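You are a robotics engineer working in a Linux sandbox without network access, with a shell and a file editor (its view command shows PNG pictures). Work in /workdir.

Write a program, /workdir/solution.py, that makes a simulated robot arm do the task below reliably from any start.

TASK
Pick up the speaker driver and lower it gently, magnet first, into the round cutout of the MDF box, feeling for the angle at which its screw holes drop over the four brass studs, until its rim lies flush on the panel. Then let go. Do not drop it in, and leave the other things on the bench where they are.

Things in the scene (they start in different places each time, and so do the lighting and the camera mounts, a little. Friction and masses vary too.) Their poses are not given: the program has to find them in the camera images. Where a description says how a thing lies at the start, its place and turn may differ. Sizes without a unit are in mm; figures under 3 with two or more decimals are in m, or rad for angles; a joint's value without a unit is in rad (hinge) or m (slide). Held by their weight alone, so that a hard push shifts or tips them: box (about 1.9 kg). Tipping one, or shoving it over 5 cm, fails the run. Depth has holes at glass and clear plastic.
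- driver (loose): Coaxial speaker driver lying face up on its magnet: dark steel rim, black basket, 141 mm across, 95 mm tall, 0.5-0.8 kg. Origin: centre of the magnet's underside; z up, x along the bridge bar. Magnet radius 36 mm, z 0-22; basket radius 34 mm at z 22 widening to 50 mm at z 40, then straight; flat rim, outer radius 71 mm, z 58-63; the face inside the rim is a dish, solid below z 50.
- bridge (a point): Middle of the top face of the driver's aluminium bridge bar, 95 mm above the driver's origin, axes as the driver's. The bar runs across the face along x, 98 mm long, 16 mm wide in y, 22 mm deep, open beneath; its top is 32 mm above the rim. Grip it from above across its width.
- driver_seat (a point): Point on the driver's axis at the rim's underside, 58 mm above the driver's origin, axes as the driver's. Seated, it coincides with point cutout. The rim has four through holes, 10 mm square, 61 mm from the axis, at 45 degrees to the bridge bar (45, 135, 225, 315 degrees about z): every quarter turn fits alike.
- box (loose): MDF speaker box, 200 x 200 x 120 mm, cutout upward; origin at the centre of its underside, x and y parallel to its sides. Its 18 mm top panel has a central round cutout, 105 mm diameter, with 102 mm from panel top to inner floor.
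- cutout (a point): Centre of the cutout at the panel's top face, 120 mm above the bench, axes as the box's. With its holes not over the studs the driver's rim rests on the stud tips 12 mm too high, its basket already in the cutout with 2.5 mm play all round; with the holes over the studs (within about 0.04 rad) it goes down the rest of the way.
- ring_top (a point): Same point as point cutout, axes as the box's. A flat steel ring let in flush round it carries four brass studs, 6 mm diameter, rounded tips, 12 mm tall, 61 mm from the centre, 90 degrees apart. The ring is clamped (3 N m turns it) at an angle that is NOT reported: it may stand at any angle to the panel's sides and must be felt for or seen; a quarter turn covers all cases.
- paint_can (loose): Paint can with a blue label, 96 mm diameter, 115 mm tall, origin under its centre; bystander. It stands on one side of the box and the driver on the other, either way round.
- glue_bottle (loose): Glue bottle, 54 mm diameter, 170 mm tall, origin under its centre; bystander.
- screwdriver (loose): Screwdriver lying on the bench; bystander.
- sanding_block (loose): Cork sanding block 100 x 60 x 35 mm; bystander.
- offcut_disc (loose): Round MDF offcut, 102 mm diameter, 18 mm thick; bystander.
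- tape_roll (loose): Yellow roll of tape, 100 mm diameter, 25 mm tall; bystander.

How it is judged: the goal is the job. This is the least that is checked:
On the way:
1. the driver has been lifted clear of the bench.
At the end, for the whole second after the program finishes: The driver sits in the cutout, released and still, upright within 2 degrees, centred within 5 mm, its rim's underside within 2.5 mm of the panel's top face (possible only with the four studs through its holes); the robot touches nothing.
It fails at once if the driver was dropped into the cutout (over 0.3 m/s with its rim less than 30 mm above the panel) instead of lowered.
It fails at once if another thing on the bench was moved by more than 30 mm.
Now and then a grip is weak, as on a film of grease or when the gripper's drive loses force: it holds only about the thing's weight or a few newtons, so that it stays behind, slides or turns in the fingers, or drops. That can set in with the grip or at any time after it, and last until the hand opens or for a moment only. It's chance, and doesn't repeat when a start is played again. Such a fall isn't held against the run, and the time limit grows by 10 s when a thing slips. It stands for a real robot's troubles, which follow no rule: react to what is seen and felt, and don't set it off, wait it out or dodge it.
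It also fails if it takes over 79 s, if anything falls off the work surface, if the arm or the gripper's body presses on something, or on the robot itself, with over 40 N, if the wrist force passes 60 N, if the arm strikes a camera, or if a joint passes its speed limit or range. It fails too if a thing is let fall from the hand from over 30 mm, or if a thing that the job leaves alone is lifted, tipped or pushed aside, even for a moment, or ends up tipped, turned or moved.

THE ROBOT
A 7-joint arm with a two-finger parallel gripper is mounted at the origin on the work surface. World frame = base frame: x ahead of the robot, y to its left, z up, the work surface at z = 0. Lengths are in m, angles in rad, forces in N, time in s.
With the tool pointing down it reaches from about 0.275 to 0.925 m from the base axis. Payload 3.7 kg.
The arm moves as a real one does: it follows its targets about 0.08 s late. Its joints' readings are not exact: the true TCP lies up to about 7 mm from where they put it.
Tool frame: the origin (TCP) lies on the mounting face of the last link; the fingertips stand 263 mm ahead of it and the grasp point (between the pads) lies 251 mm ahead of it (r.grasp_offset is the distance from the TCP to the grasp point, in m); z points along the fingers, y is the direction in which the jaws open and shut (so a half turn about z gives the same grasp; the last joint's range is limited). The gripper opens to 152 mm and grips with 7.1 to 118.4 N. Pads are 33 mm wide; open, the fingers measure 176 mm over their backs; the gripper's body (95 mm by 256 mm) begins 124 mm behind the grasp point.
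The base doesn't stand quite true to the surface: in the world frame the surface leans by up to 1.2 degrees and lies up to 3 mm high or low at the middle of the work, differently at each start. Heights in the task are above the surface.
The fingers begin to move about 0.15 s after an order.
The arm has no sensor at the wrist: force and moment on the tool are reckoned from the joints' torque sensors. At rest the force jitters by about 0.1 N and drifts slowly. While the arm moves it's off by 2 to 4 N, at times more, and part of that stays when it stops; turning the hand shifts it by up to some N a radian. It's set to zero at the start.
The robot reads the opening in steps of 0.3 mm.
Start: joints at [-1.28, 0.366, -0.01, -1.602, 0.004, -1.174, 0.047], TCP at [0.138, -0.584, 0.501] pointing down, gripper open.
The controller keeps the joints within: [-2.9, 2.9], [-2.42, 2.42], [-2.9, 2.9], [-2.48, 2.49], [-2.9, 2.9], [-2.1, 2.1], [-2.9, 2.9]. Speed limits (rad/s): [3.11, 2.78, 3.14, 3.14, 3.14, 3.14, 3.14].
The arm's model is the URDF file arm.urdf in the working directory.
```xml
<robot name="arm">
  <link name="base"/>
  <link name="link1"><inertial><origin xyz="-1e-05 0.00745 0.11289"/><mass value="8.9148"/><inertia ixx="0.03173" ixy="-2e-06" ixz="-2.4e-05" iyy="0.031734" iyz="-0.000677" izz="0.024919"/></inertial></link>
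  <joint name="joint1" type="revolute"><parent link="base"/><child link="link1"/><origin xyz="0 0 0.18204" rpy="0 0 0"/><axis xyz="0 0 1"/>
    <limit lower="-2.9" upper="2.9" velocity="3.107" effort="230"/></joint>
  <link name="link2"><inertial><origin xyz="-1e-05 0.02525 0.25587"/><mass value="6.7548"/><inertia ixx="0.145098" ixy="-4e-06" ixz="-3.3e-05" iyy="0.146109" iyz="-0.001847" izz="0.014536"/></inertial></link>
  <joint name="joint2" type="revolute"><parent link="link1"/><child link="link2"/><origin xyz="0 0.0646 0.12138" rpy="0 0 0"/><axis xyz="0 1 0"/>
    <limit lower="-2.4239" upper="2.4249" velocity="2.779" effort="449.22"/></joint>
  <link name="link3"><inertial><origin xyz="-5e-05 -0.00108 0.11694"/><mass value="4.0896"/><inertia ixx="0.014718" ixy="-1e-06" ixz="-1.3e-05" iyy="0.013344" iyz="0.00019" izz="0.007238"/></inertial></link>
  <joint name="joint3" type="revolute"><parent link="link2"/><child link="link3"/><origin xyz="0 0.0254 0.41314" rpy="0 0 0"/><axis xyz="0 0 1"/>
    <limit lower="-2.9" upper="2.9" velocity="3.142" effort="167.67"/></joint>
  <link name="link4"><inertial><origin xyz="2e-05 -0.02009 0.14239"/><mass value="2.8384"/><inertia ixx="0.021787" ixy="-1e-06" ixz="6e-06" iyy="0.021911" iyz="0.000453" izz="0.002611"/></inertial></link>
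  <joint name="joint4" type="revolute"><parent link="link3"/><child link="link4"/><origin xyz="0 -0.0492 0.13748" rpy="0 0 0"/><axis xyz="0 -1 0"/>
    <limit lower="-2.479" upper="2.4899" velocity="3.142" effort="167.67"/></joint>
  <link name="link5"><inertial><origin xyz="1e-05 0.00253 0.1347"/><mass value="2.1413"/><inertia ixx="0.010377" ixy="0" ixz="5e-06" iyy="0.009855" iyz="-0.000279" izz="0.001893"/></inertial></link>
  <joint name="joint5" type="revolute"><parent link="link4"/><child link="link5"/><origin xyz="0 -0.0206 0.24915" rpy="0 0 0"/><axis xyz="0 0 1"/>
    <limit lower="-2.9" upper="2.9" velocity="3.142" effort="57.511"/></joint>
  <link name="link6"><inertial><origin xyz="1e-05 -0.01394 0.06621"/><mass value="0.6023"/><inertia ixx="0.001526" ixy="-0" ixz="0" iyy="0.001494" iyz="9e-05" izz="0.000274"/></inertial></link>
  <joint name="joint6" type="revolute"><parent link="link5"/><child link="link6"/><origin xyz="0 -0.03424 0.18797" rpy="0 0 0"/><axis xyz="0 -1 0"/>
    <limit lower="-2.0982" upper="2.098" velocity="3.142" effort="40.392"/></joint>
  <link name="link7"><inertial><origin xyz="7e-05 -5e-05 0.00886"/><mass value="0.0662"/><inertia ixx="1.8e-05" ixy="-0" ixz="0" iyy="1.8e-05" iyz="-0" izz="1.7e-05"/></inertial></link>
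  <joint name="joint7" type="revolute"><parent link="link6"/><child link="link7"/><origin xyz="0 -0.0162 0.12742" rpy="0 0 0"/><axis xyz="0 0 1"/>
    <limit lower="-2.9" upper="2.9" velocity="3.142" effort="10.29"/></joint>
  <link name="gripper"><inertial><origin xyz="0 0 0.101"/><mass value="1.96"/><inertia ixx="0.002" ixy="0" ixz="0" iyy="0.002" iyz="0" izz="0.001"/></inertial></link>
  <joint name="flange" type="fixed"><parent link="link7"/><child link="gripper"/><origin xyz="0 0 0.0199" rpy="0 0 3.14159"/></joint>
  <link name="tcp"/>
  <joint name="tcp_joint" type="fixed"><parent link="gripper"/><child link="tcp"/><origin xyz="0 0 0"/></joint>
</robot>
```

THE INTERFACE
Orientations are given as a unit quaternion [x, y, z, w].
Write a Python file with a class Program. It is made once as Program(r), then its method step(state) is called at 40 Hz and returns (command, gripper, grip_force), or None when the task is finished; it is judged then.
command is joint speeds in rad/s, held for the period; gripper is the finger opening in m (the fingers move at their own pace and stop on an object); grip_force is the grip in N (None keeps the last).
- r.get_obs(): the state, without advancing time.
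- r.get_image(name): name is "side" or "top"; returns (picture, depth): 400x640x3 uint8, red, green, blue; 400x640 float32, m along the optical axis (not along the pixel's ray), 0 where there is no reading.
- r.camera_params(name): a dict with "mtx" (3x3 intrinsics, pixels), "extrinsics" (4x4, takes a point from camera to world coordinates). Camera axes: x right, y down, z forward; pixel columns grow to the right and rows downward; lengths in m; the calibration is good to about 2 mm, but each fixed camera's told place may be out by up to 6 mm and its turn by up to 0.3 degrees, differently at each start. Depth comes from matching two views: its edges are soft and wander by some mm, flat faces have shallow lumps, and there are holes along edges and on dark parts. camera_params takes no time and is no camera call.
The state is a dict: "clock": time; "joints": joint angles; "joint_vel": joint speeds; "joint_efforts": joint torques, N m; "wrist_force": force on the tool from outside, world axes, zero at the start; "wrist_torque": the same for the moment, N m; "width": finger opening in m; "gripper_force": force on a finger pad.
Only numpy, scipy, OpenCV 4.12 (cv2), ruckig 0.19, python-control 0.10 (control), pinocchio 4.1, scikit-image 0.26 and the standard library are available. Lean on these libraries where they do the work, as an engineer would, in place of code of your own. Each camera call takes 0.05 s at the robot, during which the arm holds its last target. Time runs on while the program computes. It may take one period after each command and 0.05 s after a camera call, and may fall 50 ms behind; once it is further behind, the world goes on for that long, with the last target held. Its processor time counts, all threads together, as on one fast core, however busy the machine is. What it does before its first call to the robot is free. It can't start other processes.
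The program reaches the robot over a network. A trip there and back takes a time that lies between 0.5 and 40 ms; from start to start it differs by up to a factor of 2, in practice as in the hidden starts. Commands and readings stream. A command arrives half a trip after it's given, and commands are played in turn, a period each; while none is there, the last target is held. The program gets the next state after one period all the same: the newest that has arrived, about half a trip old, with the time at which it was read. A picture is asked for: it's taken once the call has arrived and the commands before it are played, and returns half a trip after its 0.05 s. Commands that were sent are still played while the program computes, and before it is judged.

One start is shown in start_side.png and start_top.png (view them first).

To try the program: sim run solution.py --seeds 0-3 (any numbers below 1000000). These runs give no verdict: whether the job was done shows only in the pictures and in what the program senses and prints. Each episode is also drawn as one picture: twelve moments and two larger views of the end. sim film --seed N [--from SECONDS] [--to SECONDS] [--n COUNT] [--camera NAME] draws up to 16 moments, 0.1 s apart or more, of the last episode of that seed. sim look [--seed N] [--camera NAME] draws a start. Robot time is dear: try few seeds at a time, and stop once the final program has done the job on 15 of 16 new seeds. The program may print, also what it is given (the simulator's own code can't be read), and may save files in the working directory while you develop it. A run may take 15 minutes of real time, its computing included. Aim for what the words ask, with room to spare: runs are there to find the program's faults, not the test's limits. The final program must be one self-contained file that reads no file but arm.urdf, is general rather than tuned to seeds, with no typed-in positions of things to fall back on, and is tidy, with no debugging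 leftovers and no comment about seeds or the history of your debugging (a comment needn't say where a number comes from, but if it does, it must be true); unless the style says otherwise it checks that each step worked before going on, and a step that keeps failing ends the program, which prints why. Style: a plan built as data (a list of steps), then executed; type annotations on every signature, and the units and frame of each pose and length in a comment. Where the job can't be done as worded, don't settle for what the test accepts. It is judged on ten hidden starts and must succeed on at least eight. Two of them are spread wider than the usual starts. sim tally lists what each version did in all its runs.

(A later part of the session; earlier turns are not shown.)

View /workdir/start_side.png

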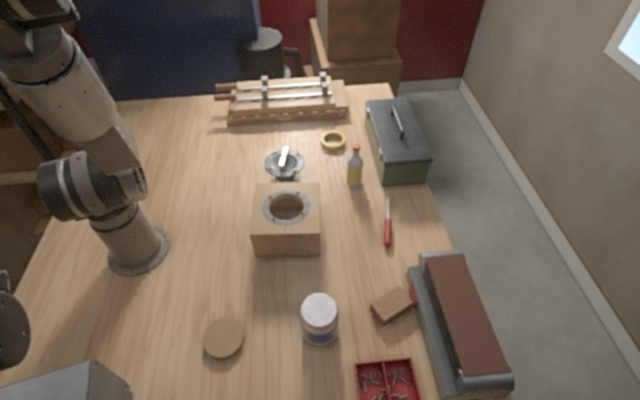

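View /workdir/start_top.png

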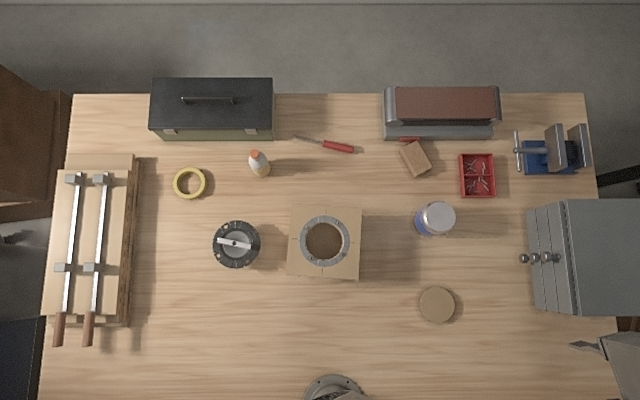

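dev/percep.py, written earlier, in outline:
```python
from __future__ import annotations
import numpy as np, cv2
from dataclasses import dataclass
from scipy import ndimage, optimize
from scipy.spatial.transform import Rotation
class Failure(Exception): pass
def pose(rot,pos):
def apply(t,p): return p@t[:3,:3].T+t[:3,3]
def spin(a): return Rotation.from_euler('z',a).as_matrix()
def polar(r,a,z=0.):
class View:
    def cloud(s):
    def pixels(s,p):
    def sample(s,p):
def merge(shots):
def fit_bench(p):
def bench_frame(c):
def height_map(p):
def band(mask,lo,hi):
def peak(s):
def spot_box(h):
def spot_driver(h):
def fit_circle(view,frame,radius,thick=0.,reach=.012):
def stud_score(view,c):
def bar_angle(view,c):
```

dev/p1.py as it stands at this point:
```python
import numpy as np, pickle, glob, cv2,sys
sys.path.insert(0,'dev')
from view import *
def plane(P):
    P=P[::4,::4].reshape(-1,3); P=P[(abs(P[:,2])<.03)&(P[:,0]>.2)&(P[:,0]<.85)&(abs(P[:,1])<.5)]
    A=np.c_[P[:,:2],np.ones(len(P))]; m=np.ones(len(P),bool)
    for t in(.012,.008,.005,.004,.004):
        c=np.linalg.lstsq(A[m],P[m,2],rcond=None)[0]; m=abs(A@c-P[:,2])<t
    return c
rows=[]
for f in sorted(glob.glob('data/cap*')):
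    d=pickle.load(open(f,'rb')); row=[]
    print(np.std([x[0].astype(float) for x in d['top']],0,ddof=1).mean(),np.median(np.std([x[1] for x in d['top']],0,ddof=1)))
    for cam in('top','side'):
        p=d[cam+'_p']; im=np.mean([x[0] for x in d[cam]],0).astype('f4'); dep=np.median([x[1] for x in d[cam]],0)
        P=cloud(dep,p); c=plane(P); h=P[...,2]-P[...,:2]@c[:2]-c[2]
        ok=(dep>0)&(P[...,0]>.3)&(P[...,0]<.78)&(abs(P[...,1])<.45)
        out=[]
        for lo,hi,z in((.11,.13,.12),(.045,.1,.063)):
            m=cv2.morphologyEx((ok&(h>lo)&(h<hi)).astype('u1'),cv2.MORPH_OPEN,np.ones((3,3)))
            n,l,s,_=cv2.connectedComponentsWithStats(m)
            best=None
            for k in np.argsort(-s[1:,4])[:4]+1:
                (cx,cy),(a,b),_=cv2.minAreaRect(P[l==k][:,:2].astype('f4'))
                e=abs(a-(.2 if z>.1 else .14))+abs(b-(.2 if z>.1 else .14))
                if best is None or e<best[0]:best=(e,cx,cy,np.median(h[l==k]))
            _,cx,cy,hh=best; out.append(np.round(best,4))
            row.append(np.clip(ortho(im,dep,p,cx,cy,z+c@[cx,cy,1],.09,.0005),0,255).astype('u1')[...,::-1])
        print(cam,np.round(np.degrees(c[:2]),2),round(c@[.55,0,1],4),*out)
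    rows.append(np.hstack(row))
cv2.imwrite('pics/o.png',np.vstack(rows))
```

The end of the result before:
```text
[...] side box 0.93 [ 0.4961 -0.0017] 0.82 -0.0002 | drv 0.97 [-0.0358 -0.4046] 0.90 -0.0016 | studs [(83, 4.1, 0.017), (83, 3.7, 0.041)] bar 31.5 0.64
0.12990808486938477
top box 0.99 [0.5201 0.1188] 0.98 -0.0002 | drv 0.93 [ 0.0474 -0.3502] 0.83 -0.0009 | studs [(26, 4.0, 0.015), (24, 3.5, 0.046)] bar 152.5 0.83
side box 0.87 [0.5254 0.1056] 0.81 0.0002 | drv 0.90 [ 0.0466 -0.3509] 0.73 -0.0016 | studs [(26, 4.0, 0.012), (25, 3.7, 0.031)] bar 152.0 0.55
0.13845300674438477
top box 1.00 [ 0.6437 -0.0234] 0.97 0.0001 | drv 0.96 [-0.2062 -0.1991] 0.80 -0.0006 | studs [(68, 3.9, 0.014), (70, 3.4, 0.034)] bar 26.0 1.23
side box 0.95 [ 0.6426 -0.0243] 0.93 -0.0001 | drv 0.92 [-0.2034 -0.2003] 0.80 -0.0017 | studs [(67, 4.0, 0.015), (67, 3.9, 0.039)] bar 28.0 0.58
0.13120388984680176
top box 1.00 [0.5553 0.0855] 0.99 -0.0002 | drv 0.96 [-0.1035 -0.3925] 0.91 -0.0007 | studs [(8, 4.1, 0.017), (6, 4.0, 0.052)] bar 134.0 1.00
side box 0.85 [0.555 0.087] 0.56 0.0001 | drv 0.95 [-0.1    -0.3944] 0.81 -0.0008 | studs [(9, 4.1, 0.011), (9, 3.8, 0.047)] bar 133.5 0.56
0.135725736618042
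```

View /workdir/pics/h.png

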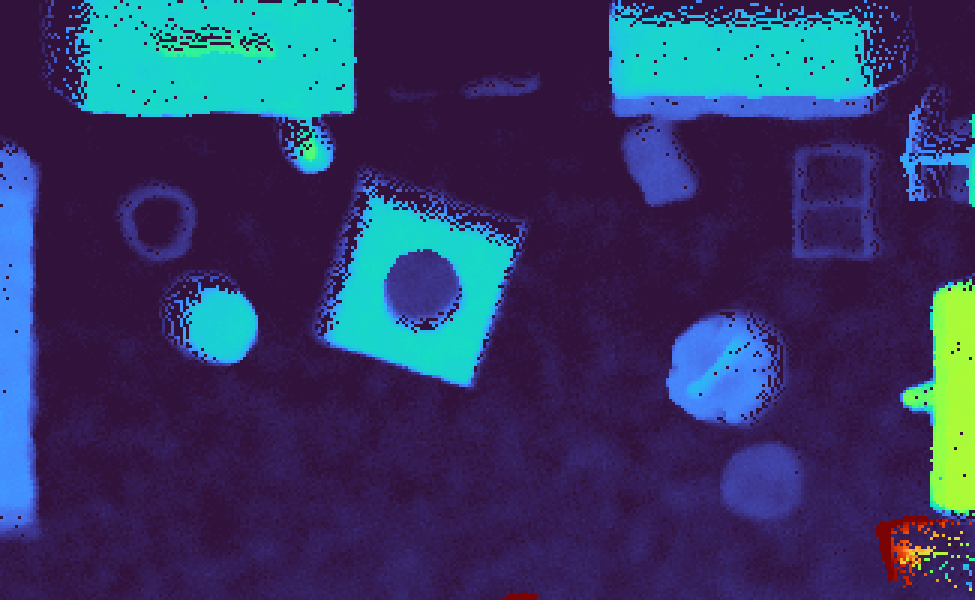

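```bash
cd /workdir; cp dev/percep.py dev/exp1.py; cat >> dev/exp1.py <<'E'
import pinocchio as pin, ruckig, pickle, time
DT=.025
def wrap(a,p): return (a+p/2)%p-p/2
DOWN=np.diag([1.,-1,-1])
class Program:
    def __init__(s,r):
        s.r=r; s.m=pin.buildModelFromUrdf('arm.urdf'); s.d=s.m.createData(); s.f=s.m.getFrameId('tcp')
        s.off=pose(np.eye(3),[0,0,r.grasp_offset]); s.g=s.run(); s.q=None; s.w=.15; s.F=60; s.log=[]; s.tag=''; s.imgs={}; s.B=np.eye(4); s.goal=np.eye(4)
    def fk(s,q):
        pin.framesForwardKinematics(s.m,s.d,q); return np.linalg.inv(s.B)@s.d.oMf[s.f].homogeneous@s.off
    def ik(s,T):
        q=s.q.copy(); G=pin.SE3(s.B@T@np.linalg.inv(s.off)); free=[0,1,3,4,5,6]
        for _ in range(3):
            J=pin.computeFrameJacobian(s.m,s.d,q,s.f); pin.framesForwardKinematics(s.m,s.d,q)
            q[free]+=np.linalg.solve(J[:,free],pin.log6(s.d.oMf[s.f].actInv(G)).vector)
        return q
    def servo(s,T):
        q=s.ik(T); v=(q-s.q)/DT; s.q=q; s.goal=T.copy(); yield v
    def wait(s,t):
        for _ in range(round(t/DT)): yield np.zeros(7)
    def move(s,T,v=.35,a=1.):
        A=s.fk(s.q); rv=pin.log3(T[:3,:3]@A[:3,:3].T); L=max(np.linalg.norm(T[:3,3]-A[:3,3]),.3*np.linalg.norm(rv),1e-5)
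        i=ruckig.InputParameter(1); i.target_position=[1.]; i.max_velocity=[v/L]; i.max_acceleration=[a/L]; i.max_jerk=[6*a/L]
        tr=ruckig.Trajectory(1); ruckig.Ruckig(1).calculate(i,tr)
        for t in np.arange(DT,tr.duration+DT,DT):
            u=tr.at_time(min(t,tr.duration))[0][0]
            yield from s.servo(pose(pin.exp3(u*rv)@A[:3,:3],A[:3,3]+u*(T[:3,3]-A[:3,3])))
    def snap(s,name):
        s.imgs[name]=({c:[s.r.get_image(c) for _ in range(2)] for c in('top','side')},s.fk(s.st['joints']))
    def run(s):
        r=s.r; V=[View(*merge([r.get_image(c) for _ in range(3)]),r.camera_params(c)['mtx'],r.camera_params(c)['extrinsics']) for c in('top','side')]
        cs=[fit_bench(v.cloud()) for v in V]; c=np.mean(cs,0); c[2]=np.clip(c[2],-.003,.003); s.B=bench_frame(c)
        ring=[];drv=[];sc=0;ba=[]
        for v,c in zip(V,cs): v.camera=np.linalg.inv(bench_frame(c))@v.camera
        h=height_map(V[0].cloud()); b=spot_box(h)[0]; d=spot_driver(h)[0]
        for v in V:
            ring.append(fit_circle(v,pose(np.eye(3),[*b,.12]),RING_R,reach=.02)[0]); drv.append(fit_circle(v,pose(np.eye(3),[*d,.063]),RIM_R,.005,.02)[0])
            sc=sc+stud_score(v,ring[-1])[0]; ba.append(bar_angle(v,drv[-1])[0])
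        s.info=dict(V=[(v.colour,v.depth,v.mtx,v.camera) for v in V],ring=ring,drv=drv,ba=ba,stud=np.radians(sc.argmax()),B=s.B)
        R=np.mean(ring,0); D=R+drv[0]-ring[0]; stud=np.radians(sc.argmax())
        A=s.fk(s.q); y0=np.arctan2(A[1,0],A[0,0]); nat=y0+np.arctan2(D[1],D[0])-s.q[0]
        yaw=nat+wrap(ba[0]-nat,np.pi); print(ring,drv,ba,stud,y0,yaw)
        H=lambda p,z,y:pose(spin(y)@DOWN,[p[0],p[1],z])
        s.w=.055; s.tag='go'
        yield from s.move(H(D,.27,yaw)); yield from s.move(H(D,.13,yaw)); s.tag='down'; yield from s.move(H(D,.081,yaw),.08)
        yield from s.wait(.4); s.tag='close'; s.w=0; yield from s.wait(1.2); s.snap('grip'); s.tag='lift'
        yield from s.move(H(D,.081+.155,yaw),.25); yield from s.wait(.4); s.snap('lift')
        y2=stud+np.pi/4; ref=yaw+wrap(np.pi/2-yaw,np.pi); y2=ref+wrap(y2-ref,np.pi/2); s.tag='carry'
        yield from s.move(H(R,.081+.155,y2)); s.tag='hover'; yield from s.wait(.6); s.snap('hover')
        s.tag='low'; yield from s.move(H(R,.081+.107,y2),.06); yield from s.wait(.6); s.snap('low')
        F0=s.st['wrist_force'].copy(); s.tag='probe'; z=.081+.107
        while z>.081+.055 and np.linalg.norm(s.st['wrist_force']-F0)<8:
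            z-=.008*DT; yield from s.servo(H(R,z,y2))
        s.tag='hold'; yield from s.wait(.6); s.snap('end'); print(z-.081,s.st['wrist_force']-F0)
        s.tag='back'; yield from s.move(H(R,z+.004,y2),.005); yield from s.wait(.6)
    def step(s,st):
        s.st=st
        if s.q is None: s.q=st['joints'].copy()
        v=next(s.g,None)
        s.log.append(dict(st,tag=s.tag,q=s.q.copy(),goal=s.goal[:3,3],p=s.fk(st['joints'])[:3,3]))
        if v is None:
            pickle.dump((s.log,s.imgs,s.info),open('data/e1_%d_%d.pkl'%(s.info['ring'][0][0]*1e4,s.info['drv'][0][0]*1e4),'wb')); return None
        return v,s.w,s.F
E
sim run dev/exp1.py --seeds 0-2; ls data pics; python -c "import matplotlib"
```

```text
seed 0: ran (20.32 s, 0.09 s of it while the program computed)
  peaks (forces smoothed over 0.04 s; joint_speed as a share of its limit): {'wrist_N': 8.45, 'joint_speed': 0.25}
  printed:
    [array([0.57862626, 0.00805751, 0.12      ]), array([0.5709959 , 0.00805263, 0.12      ])] [array([ 0.45023472, -0.21916531,  0.063     ]), array([ 0.44398257, -0.21896931,  0.063     ])] [np.float64(0.5323254218582705), np.float64(0.5235987755982988)] 1.064650843716541 -1.3379192861589417 0.5323254218582705
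    0.07379999999999905 [-3.43519589  7.7394976   0.92913171]
seed 1: ran (19.85 s, 0.1 s of it while the program computed)
  peaks (forces smoothed over 0.04 s; joint_speed as a share of its limit): {'wrist_N': 8.96, 'joint_speed': 0.54}
  printed:
    [array([0.52014839, 0.11882841, 0.12      ]), array([0.52551293, 0.10552054, 0.12      ])] [array([ 0.56752065, -0.23135069,  0.063     ]), array([ 0.57190074, -0.24532126,  0.063     ])] [np.float64(2.6616271092913526), np.float64(2.652900463031381)] 0.4537856055185257 -1.3379333413020962 -0.4799655442984403
    0.07679999999999913 [-2.43599454  5.53601831  2.06181286]
seed 2: ran (19.49 s, 0.18 s of it while the program computed)
  peaks (forces smoothed over 0.04 s; joint_speed as a share of its limit): {'wrist_N': 8.34, 'joint_speed': 0.26}
  printed:
    [array([ 0.4960323 , -0.00359599,  0.12      ]), array([ 0.49595117, -0.00148687,  0.12      ])] [array([ 0.45912496, -0.40905257,  0.063     ]), array([ 0.46026966, -0.40644229,  0.063     ])] [np.float64(0.5410520681182421), np.float64(0.5497787143782138)] 1.4486232791552935 -1.3377581619073733 0.5410520681182422
    0.0823999999999993 [-6.75084966  6.05771814  8.42294229]
seed 0 drawn, picture: /workdir/pics/film_9_0.png
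seed 1 drawn, picture: /workdir/pics/film_9_1.png
seed 2 drawn, picture: /workdir/pics/film_9_2.png
3 run
data:
cap_1799217537374.pkl
cap_1799217537709.pkl
cap_1799217537866.pkl
cap_1799217538416.pkl
cap_1799217543307.pkl
cap_1799217543340.pkl
e1_4960_4591.pkl
e1_5201_5675.pkl
e1_5786_4502.pkl

pics:
film_9_0.png
film_9_1.png
film_9_2.png
h.png
o.png
side.png
top.png
```

```bash
cd /workdir; cat > dev/pl.py <<'E'
import pickle,glob,sys,numpy as np,matplotlib.pyplot as plt,cv2
sys.path.insert(0,'dev')
from percep import *
fs=sorted(glob.glob('data/e1_*')); fig,ax=plt.subplots(5,3,figsize=(21,14)); rows=[]
for i,f in enumerate(fs):
    L,im,info=pickle.load(open(f,'rb')); g=lambda k:np.array([l[k] for l in L]); t=g('clock')
    ax[0,i].plot(t,g('wrist_force'));ax[1,i].plot(t,g('wrist_torque'));ax[2,i].plot(t,(g('p')-g('goal')).clip(-.003,.003)*1e3);ax[3,i].plot(t,g('p')[:,2]);ax[4,i].plot(t,g('width')*1e3);ax[4,i].plot(t,g('gripper_force'))
    for k in range(1,len(L)):
        if L[k]['tag']!=L[k-1]['tag']:
            for a in ax[:,i]:a.axvline(t[k],c='k',lw=.4)
            ax[3,i].text(t[k],.2,L[k]['tag'],rotation=90)
    for a in ax[:,i]:a.grid()
    row=[]
    for n in('grip','lift','hover','low','end'):
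        v=View(*merge(im[n][0]['side']),*info['V'][1][2:]); c=im[n][1][:3,3]-[0,0,.018]
        u=np.arange(-.11,.11,.0006); P=np.stack(np.broadcast_arrays(u[None],-u[:,None],0),-1)+c
        row.append(v.sample(P).clip(0,255).astype('u1')[...,::-1])
    rows.append(np.hstack(row))
plt.tight_layout();plt.savefig('pics/pl.png',dpi=90); cv2.imwrite('pics/o.png',np.vstack(rows))
E
python dev/pl.py
```

View /workdir/pics/pl.png

View /workdir/pics/o.png

View /workdir/pics/film_9_1.png

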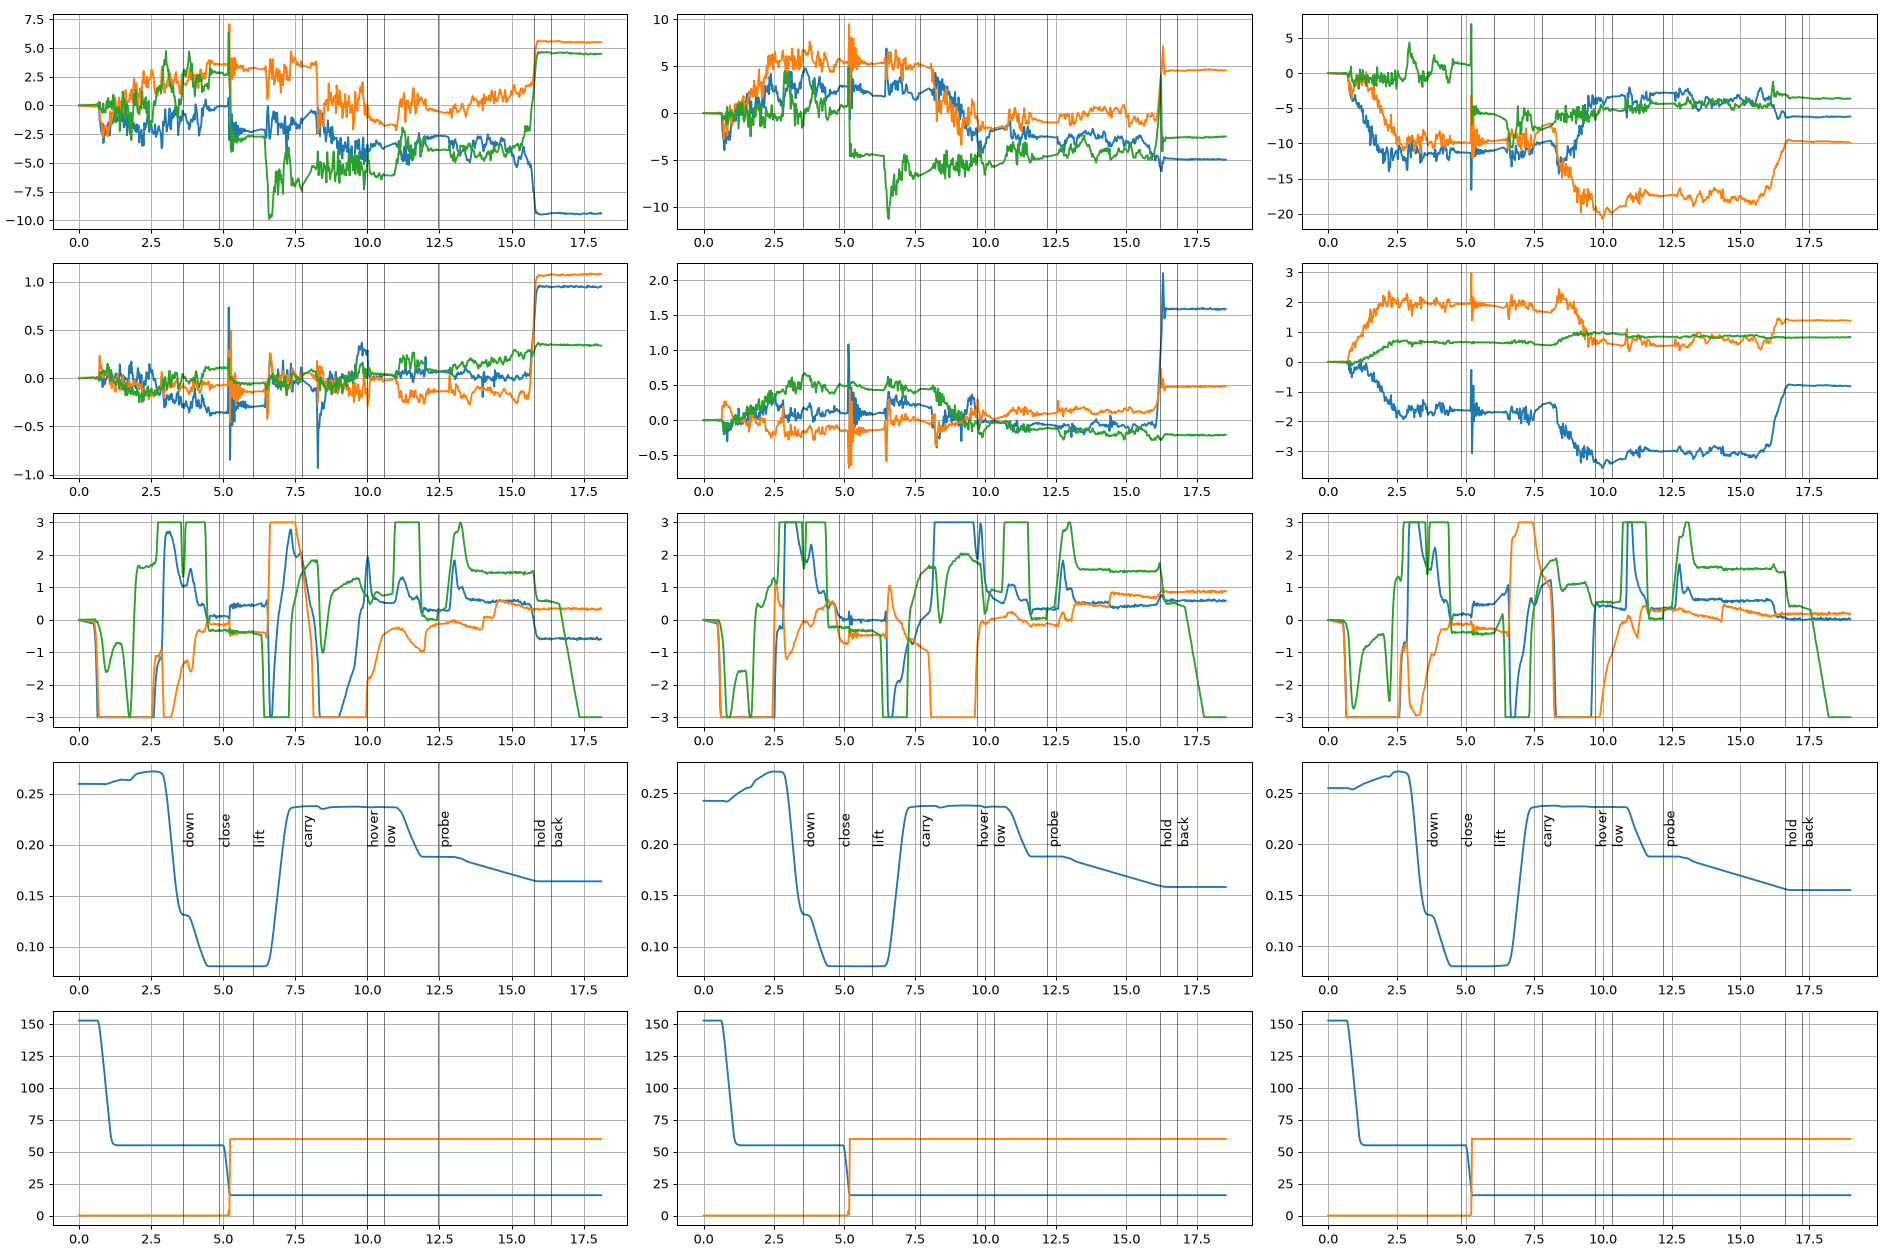

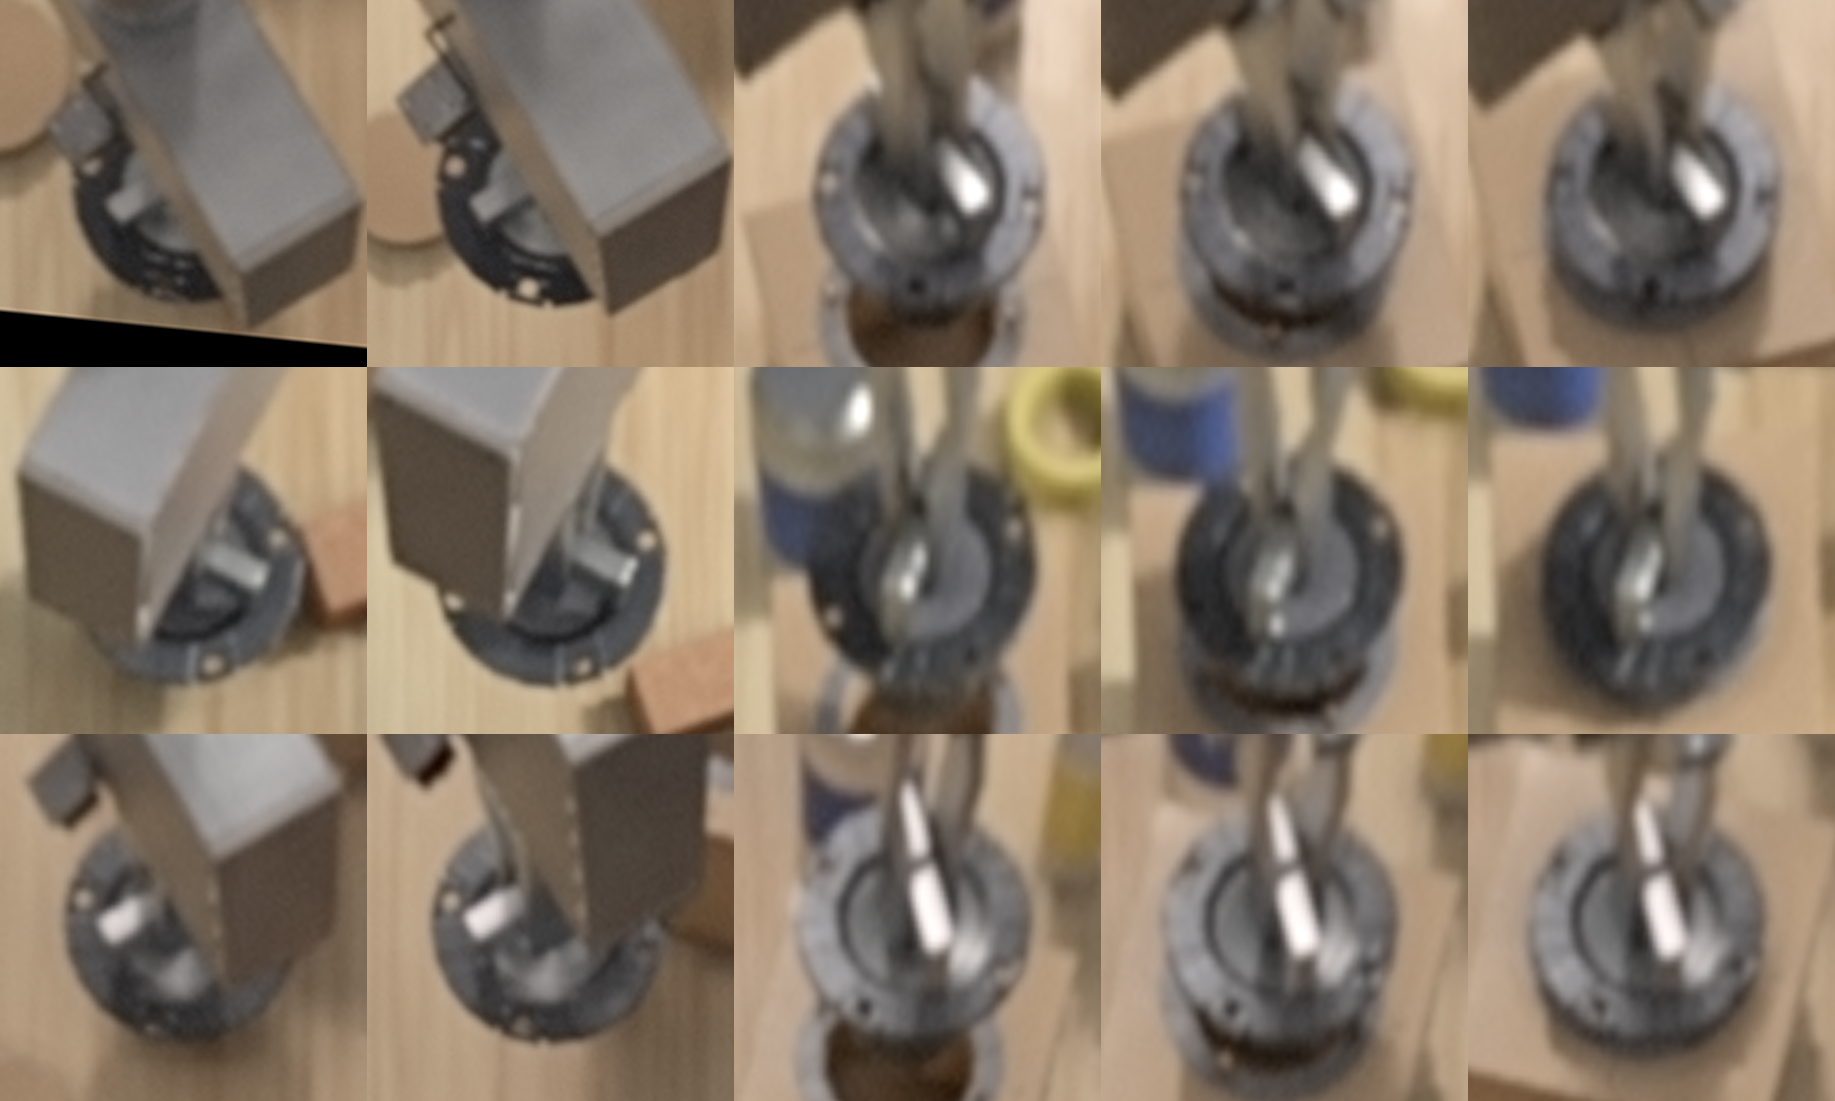

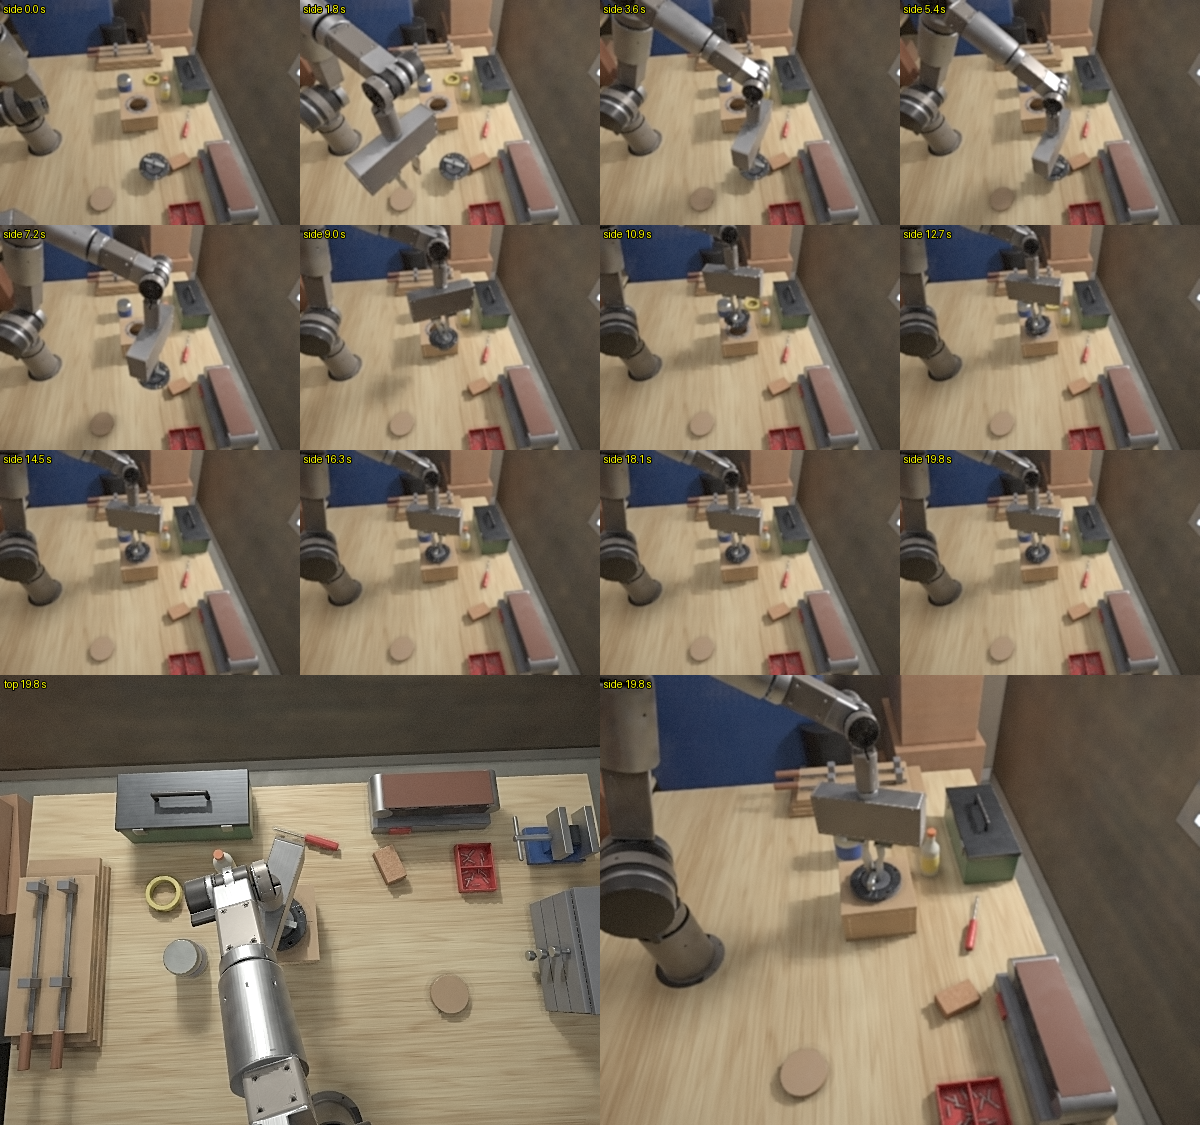

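```bash
cd /workdir; cat > dev/q.py <<'E'
import pickle,glob,sys,numpy as np
np.set_printoptions(precision=2,suppress=True,linewidth=200)
L,im,info=pickle.load(open(sorted(glob.glob('data/e1_*'))[0],'rb'))
for l in L[-100::3]: print(l['tag'],round(l['clock'],3),l['p']*1e3,l['goal']*1e3,l['wrist_force'],(l['joints']-l['q'])*1e3,l['joint_vel']*1e3)
for l in [l for l in L if l['tag']=='close'][:25]: print(l['tag'],round(l['clock'],3),l['p']*1e3,l['wrist_force'],l['wrist_torque'],l['width'],l['gripper_force'])
E
python dev/q.py
```

```text
probe 15.375 [496.48  -2.14 167.84] [495.99  -2.54 166.4 ] [-4.1   1.49 -3.24] [ 0.58 -1.76  0.01  1.72  0.18 -2.25 -0.17] [ -0.16   9.23   0.28 -10.53  -0.02  19.44   1.53]
probe 15.45 [496.54  -2.19 167.28] [495.99  -2.54 165.8 ] [-4.11  1.15 -2.48] [ 0.55 -1.77 -0.04  1.79  0.15 -2.21 -0.14] [-0.03 10.33  1.38 -8.88 -1.54 18.29 -0.21]
probe 15.525 [496.47  -2.18 166.62] [495.99  -2.54 165.2 ] [-4.58  1.71 -2.26] [ 0.56 -1.71 -0.04  1.72  0.16 -2.28 -0.12] [ 0.06 10.18  1.14 -9.8   0.56 20.26  0.42]
probe 15.6 [496.47  -2.24 166.04] [495.99  -2.54 164.6 ] [-4.89  1.77 -2.1 ] [ 0.53 -1.74 -0.09  1.73  0.11 -2.3  -0.12] [ 0.38  9.84  0.67 -9.15 -0.64 20.02 -0.7 ]
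probe 15.675 [496.4   -2.22 165.47] [495.99  -2.54 164.  ] [-5.2   1.97 -0.91] [ 0.54 -1.77 -0.03  1.76  0.05 -2.55 -0.09] [ 0.07  9.43 -0.57 -8.48 -0.04 12.05 -0.19]
probe 15.75 [496.07  -2.28 164.9 ] [495.99  -2.54 163.4 ] [-7.45  2.42  0.78] [ 0.48 -1.86 -0.1   1.73  0.09 -3.35 -0.08] [  1.43   8.61   0.27 -10.66   0.38   8.63   0.51]
hold 15.825 [495.71  -2.22 164.36] [495.99  -2.54 163.4 ] [-9.03  4.72  3.07] [ 0.57 -1.26 -0.01  1.02  0.09 -2.87 -0.08] [ 0.55  9.15  0.49 -8.68  2.89  4.17 -0.35]
hold 15.9 [495.46  -2.2  164.01] [495.99  -2.54 163.4 ] [-9.34  5.61  4.48] [ 0.56 -0.84  0.03  0.6   0.14 -2.64 -0.06] [ 0.08  2.14  0.81 -0.35  0.91 -0.5  -1.05]
hold 15.975 [495.39  -2.22 163.97] [495.99  -2.54 163.4 ] [-9.46  5.59  4.58] [ 0.56 -0.82 -0.01  0.52  0.15 -2.68 -0.08] [ 0.27  0.19  0.53  1.55 -0.39 -1.21 -0.85]
hold 16.05 [495.42  -2.22 163.99] [495.99  -2.54 163.4 ] [-9.48  5.58  4.6 ] [ 0.56 -0.84  0.    0.53  0.13 -2.62 -0.06] [ 0.22 -0.18  1.    0.37 -1.   -0.7   0.6 ]
hold 16.125 [495.41  -2.18 163.98] [495.99  -2.54 163.4 ] [-9.45  5.6   4.62] [ 0.6  -0.82  0.01  0.54  0.17 -2.66 -0.05] [-0.12  0.6   0.38 -0.73 -0.56  0.26 -0.78]
hold 16.2 [495.41  -2.22 163.97] [495.99  -2.54 163.4 ] [-9.45  5.61  4.65] [ 0.57 -0.8  -0.02  0.54  0.17 -2.65 -0.04] [ 1.18 -0.74  0.61  1.12 -1.1  -0.06  0.29]
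hold 16.275 [495.41  -2.24 164.  ] [495.99  -2.54 163.4 ] [-9.44  5.5   4.61] [ 0.55 -0.86 -0.06  0.54  0.18 -2.65 -0.02] [-0.86  0.57  0.52 -0.43  0.18  0.55  0.3 ]
hold 16.35 [495.38  -2.19 163.94] [495.99  -2.54 163.4 ] [-9.38  5.59  4.6 ] [ 0.59 -0.78  0.02  0.5   0.15 -2.66 -0.05] [-0.22  0.66 -0.86 -0.08 -0.43  0.02 -0.42]
back 16.683 [495.4   -2.18 163.99] [495.99  -2.54 163.63] [-9.41  5.56  4.6 ] [ 0.6  -0.58  0.04  0.26  0.15 -2.15 -0.07] [-0.06  0.13 -0.1   1.13 -0.24 -1.8   1.21]
back 16.758 [495.4   -2.23 163.98] [495.99  -2.54 164.01] [-9.41  5.53  4.56] [ 0.54 -0.09 -0.   -0.16  0.19 -1.25 -0.1 ] [ 0.34 -0.21  0.59 -0.44 -1.55  0.12 -0.12]
back 16.833 [495.39  -2.2  163.98] [495.99  -2.54 164.38] [-9.37  5.53  4.57] [ 0.59  0.35  0.02 -0.62  0.2  -0.33 -0.1 ] [ 0.51 -0.29  0.66  0.17  0.31  0.03  1.3 ]
back 16.908 [495.4   -2.2  163.96] [495.99  -2.54 164.76] [-9.38  5.51  4.64] [ 0.59  0.87  0.03 -1.04  0.23  0.58 -0.13] [-0.47 -1.89  0.99  0.36 -0.99 -0.39  0.12]
back 16.983 [495.44  -2.19 164.  ] [495.99  -2.54 165.13] [-9.41  5.53  4.56] [ 0.64  1.29 -0.01 -1.42  0.28  1.48 -0.11] [-0.11  0.22  0.53 -0.48 -0.11  0.67  0.66]
back 17.058 [495.39  -2.21 163.98] [495.99  -2.54 165.51] [-9.39  5.48  4.53] [ 0.62  1.75 -0.01 -1.91  0.27  2.34 -0.19] [-0.12  0.06 -1.25  0.98  0.35 -0.97  0.58]
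back 17.133 [495.43  -2.16 163.98] [495.99  -2.54 165.88] [-9.4   5.49  4.52] [ 0.67  2.22  0.03 -2.32  0.35  3.27 -0.14] [-1.02  0.37 -0.64 -0.3   0.49 -0.89 -0.44]
back 17.208 [495.39  -2.18 163.96] [495.99  -2.54 166.26] [-9.45  5.52  4.52] [ 0.66  2.67  0.04 -2.8   0.33  4.16 -0.15] [-1.12 -0.99  0.46  1.44  0.55 -0.17  0.03]
back 17.283 [495.36  -2.21 163.97] [495.99  -2.54 166.63] [-9.46  5.47  4.5 ] [ 0.66  3.13  0.01 -3.22  0.32  4.96 -0.21] [-0.33 -0.65  0.46 -1.23  1.27 -1.02  0.69]
back 17.358 [495.4   -2.2  163.98] [495.99  -2.54 167.01] [-9.48  5.52  4.59] [ 0.65  3.56  0.02 -3.65  0.39  5.94 -0.21] [ 0.4  -0.18 -1.28 -0.04 -0.81 -1.66 -0.12]
back 17.433 [495.42  -2.2  163.99] [495.99  -2.54 167.37] [-9.45  5.48  4.52] [ 0.65  3.99  0.05 -4.06  0.37  6.79 -0.23] [ 0.44  0.82 -0.04 -0.44  0.91 -0.66 -0.66]
back 17.508 [495.39  -2.22 163.97] [495.99  -2.54 167.4 ] [-9.38  5.49  4.47] [ 0.66  4.07 -0.   -4.1   0.38  6.83 -0.25] [ 0.07  0.09  0.55 -0.69 -0.51  0.86 -1.  ]
back 17.583 [495.39  -2.2  163.97] [495.99  -2.54 167.4 ] [-9.43  5.47  4.52] [ 0.7   4.07  0.01 -4.09  0.35  6.81 -0.23] [-0.5  -0.05  0.08 -1.65  0.34  0.56 -0.05]
back 17.658 [495.41  -2.21 163.98] [495.99  -2.54 167.4 ] [-9.39  5.48  4.43] [ 0.65  4.06  0.   -4.07  0.4   6.85 -0.28] [ 0.48  0.18  0.39 -0.93 -0.29  1.25 -0.28]
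back 17.733 [495.39  -2.21 163.99] [495.99  -2.54 167.4 ] [-9.39  5.49  4.49] [ 0.66  4.02  0.03 -4.12  0.34  6.84 -0.24] [-0.35 -0.2  -0.24  0.85  0.18  0.58  0.41]
back 17.808 [495.39  -2.21 163.98] [495.99  -2.54 167.4 ] [-9.41  5.52  4.49] [ 0.68  4.07 -0.   -4.08  0.39  6.8  -0.26] [-0.75 -0.29 -0.91 -0.12 -0.09  1.51  0.54]
back 17.883 [495.39  -2.22 163.98] [495.99  -2.54 167.4 ] [-9.42  5.5   4.44] [ 0.68  4.07 -0.03 -4.09  0.39  6.83 -0.27] [ 0.55 -0.34 -0.79 -0.59 -0.28  0.56 -0.29]
back 17.958 [495.46  -2.22 163.99] [495.99  -2.54 167.4 ] [-9.43  5.49  4.46] [ 0.65  4.09 -0.   -4.03  0.39  6.88 -0.22] [-0.19  0.35 -0.25  0.88 -0.49 -1.68 -0.12]
back 18.033 [495.39  -2.23 163.96] [495.99  -2.54 167.4 ] [-9.39  5.47  4.5 ] [ 0.63  4.1  -0.   -4.09  0.37  6.83 -0.23] [ 0.95  0.42 -0.5  -0.28 -0.23  0.71  1.2 ]
back 18.108 [495.4   -2.21 163.96] [495.99  -2.54 167.4 ] [-9.4   5.51  4.5 ] [ 0.64  4.08  0.01 -4.1   0.41  6.85 -0.24] [ 1.18 -0.86  0.07 -0.99 -0.91  0.35  0.15]
close 4.842 [ 459.19 -408.13   80.65] [-0.08  3.61  2.89] [-0.36 -0.07  0.1 ] 0.054963 0.0
close 4.867 [ 459.18 -408.18   80.69] [-0.09  3.59  2.8 ] [-0.35 -0.08  0.11] 0.054963 0.0
close 4.892 [ 459.22 -408.16   80.68] [-0.04  3.53  2.88] [-0.36 -0.08  0.12] 0.054963 0.0
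close 4.917 [ 459.17 -408.14   80.65] [-0.05  3.56  2.81] [-0.35 -0.08  0.11] 0.054963 0.0
close 4.942 [ 459.2  -408.15   80.66] [-0.07  3.56  2.88] [-0.35 -0.07  0.11] 0.054963 0.0
close 4.967 [ 459.2  -408.14   80.67] [-0.04  3.55  2.82] [-0.35 -0.08  0.1 ] 0.054963 0.0
close 4.992 [ 459.2  -408.15   80.68] [-0.08  3.61  2.85] [-0.36 -0.07  0.11] 0.054963 0.0
close 5.017 [ 459.19 -408.14   80.66] [-0.08  3.65  2.67] [-0.36 -0.06  0.11] 0.054684 0.0
close 5.042 [ 459.21 -408.19   80.7 ] [-0.09  3.59  2.64] [-0.36 -0.07  0.12] 0.052452 0.0
close 5.067 [ 459.2  -408.13   80.69] [-0.11  3.55  2.68] [-0.36 -0.07  0.1 ] 0.048825 0.0
close 5.092 [ 459.19 -408.17   80.7 ] [-0.04  3.61  2.71] [-0.36 -0.07  0.11] 0.044361 0.0
close 5.117 [ 459.19 -408.13   80.65] [-0.07  3.55  2.67] [-0.34 -0.07  0.1 ] 0.039339 0.0
close 5.142 [ 459.19 -408.11   80.66] [-0.03  3.58  2.77] [-0.36 -0.07  0.11] 0.034038 0.0
close 5.167 [ 459.18 -408.13   80.67] [-0.04  3.56  2.66] [-0.36 -0.07  0.1 ] 0.028737000000000002 0.0
close 5.192 [ 459.17 -408.06   80.7 ] [0.66 3.71 6.38] [0.73 0.29 0.21] 0.023157 3.6308493465185165
close 5.217 [ 459.12 -407.98   80.6 ] [-3.03  7.09  2.19] [0.35 0.25 0.02] 0.017577 0.6904835253953934
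close 5.242 [ 459.52 -408.5    80.71] [ 1.69 -1.52  0.71] [-0.85 -0.46 -0.02] 0.015903 59.87508237361908
close 5.267 [ 459.48 -408.36   80.63] [-3.78  3.59 -2.53] [-0.13  0.49  0.01] 0.015903 59.911869764328
close 5.292 [ 459.55 -408.35   80.59] [-0.73  4.12 -4.04] [-0.22 -0.19 -0.  ] 0.015903 59.90994572639465
close 5.317 [ 459.54 -408.48   80.68] [-1.33  2.29 -2.06] [-0.49 -0.16 -0.  ] 0.015903 59.91150677204132
close 5.342 [ 459.43 -408.34   80.57] [-2.48  3.6  -3.95] [-0.19  0.02 -0.02] 0.015903 59.911437034606934
close 5.367 [ 459.58 -408.34   80.64] [-1.53  4.13 -2.75] [-0.21 -0.22 -0.03] 0.015903 59.90978479385376
close 5.392 [ 459.56 -408.44   80.66] [-1.89  2.61 -2.66] [-0.45 -0.21 -0.05] 0.015903 59.911431670188904
close 5.417 [ 459.44 -408.35   80.61] [-3.16  4.14 -3.09] [-0.21  0.06 -0.03] 0.015903 59.910868406295776
close 5.442 [ 459.57 -408.46   80.65] [-1.45  3.6  -2.67] [-0.33 -0.28 -0.05] 0.015903 59.910922050476074
```

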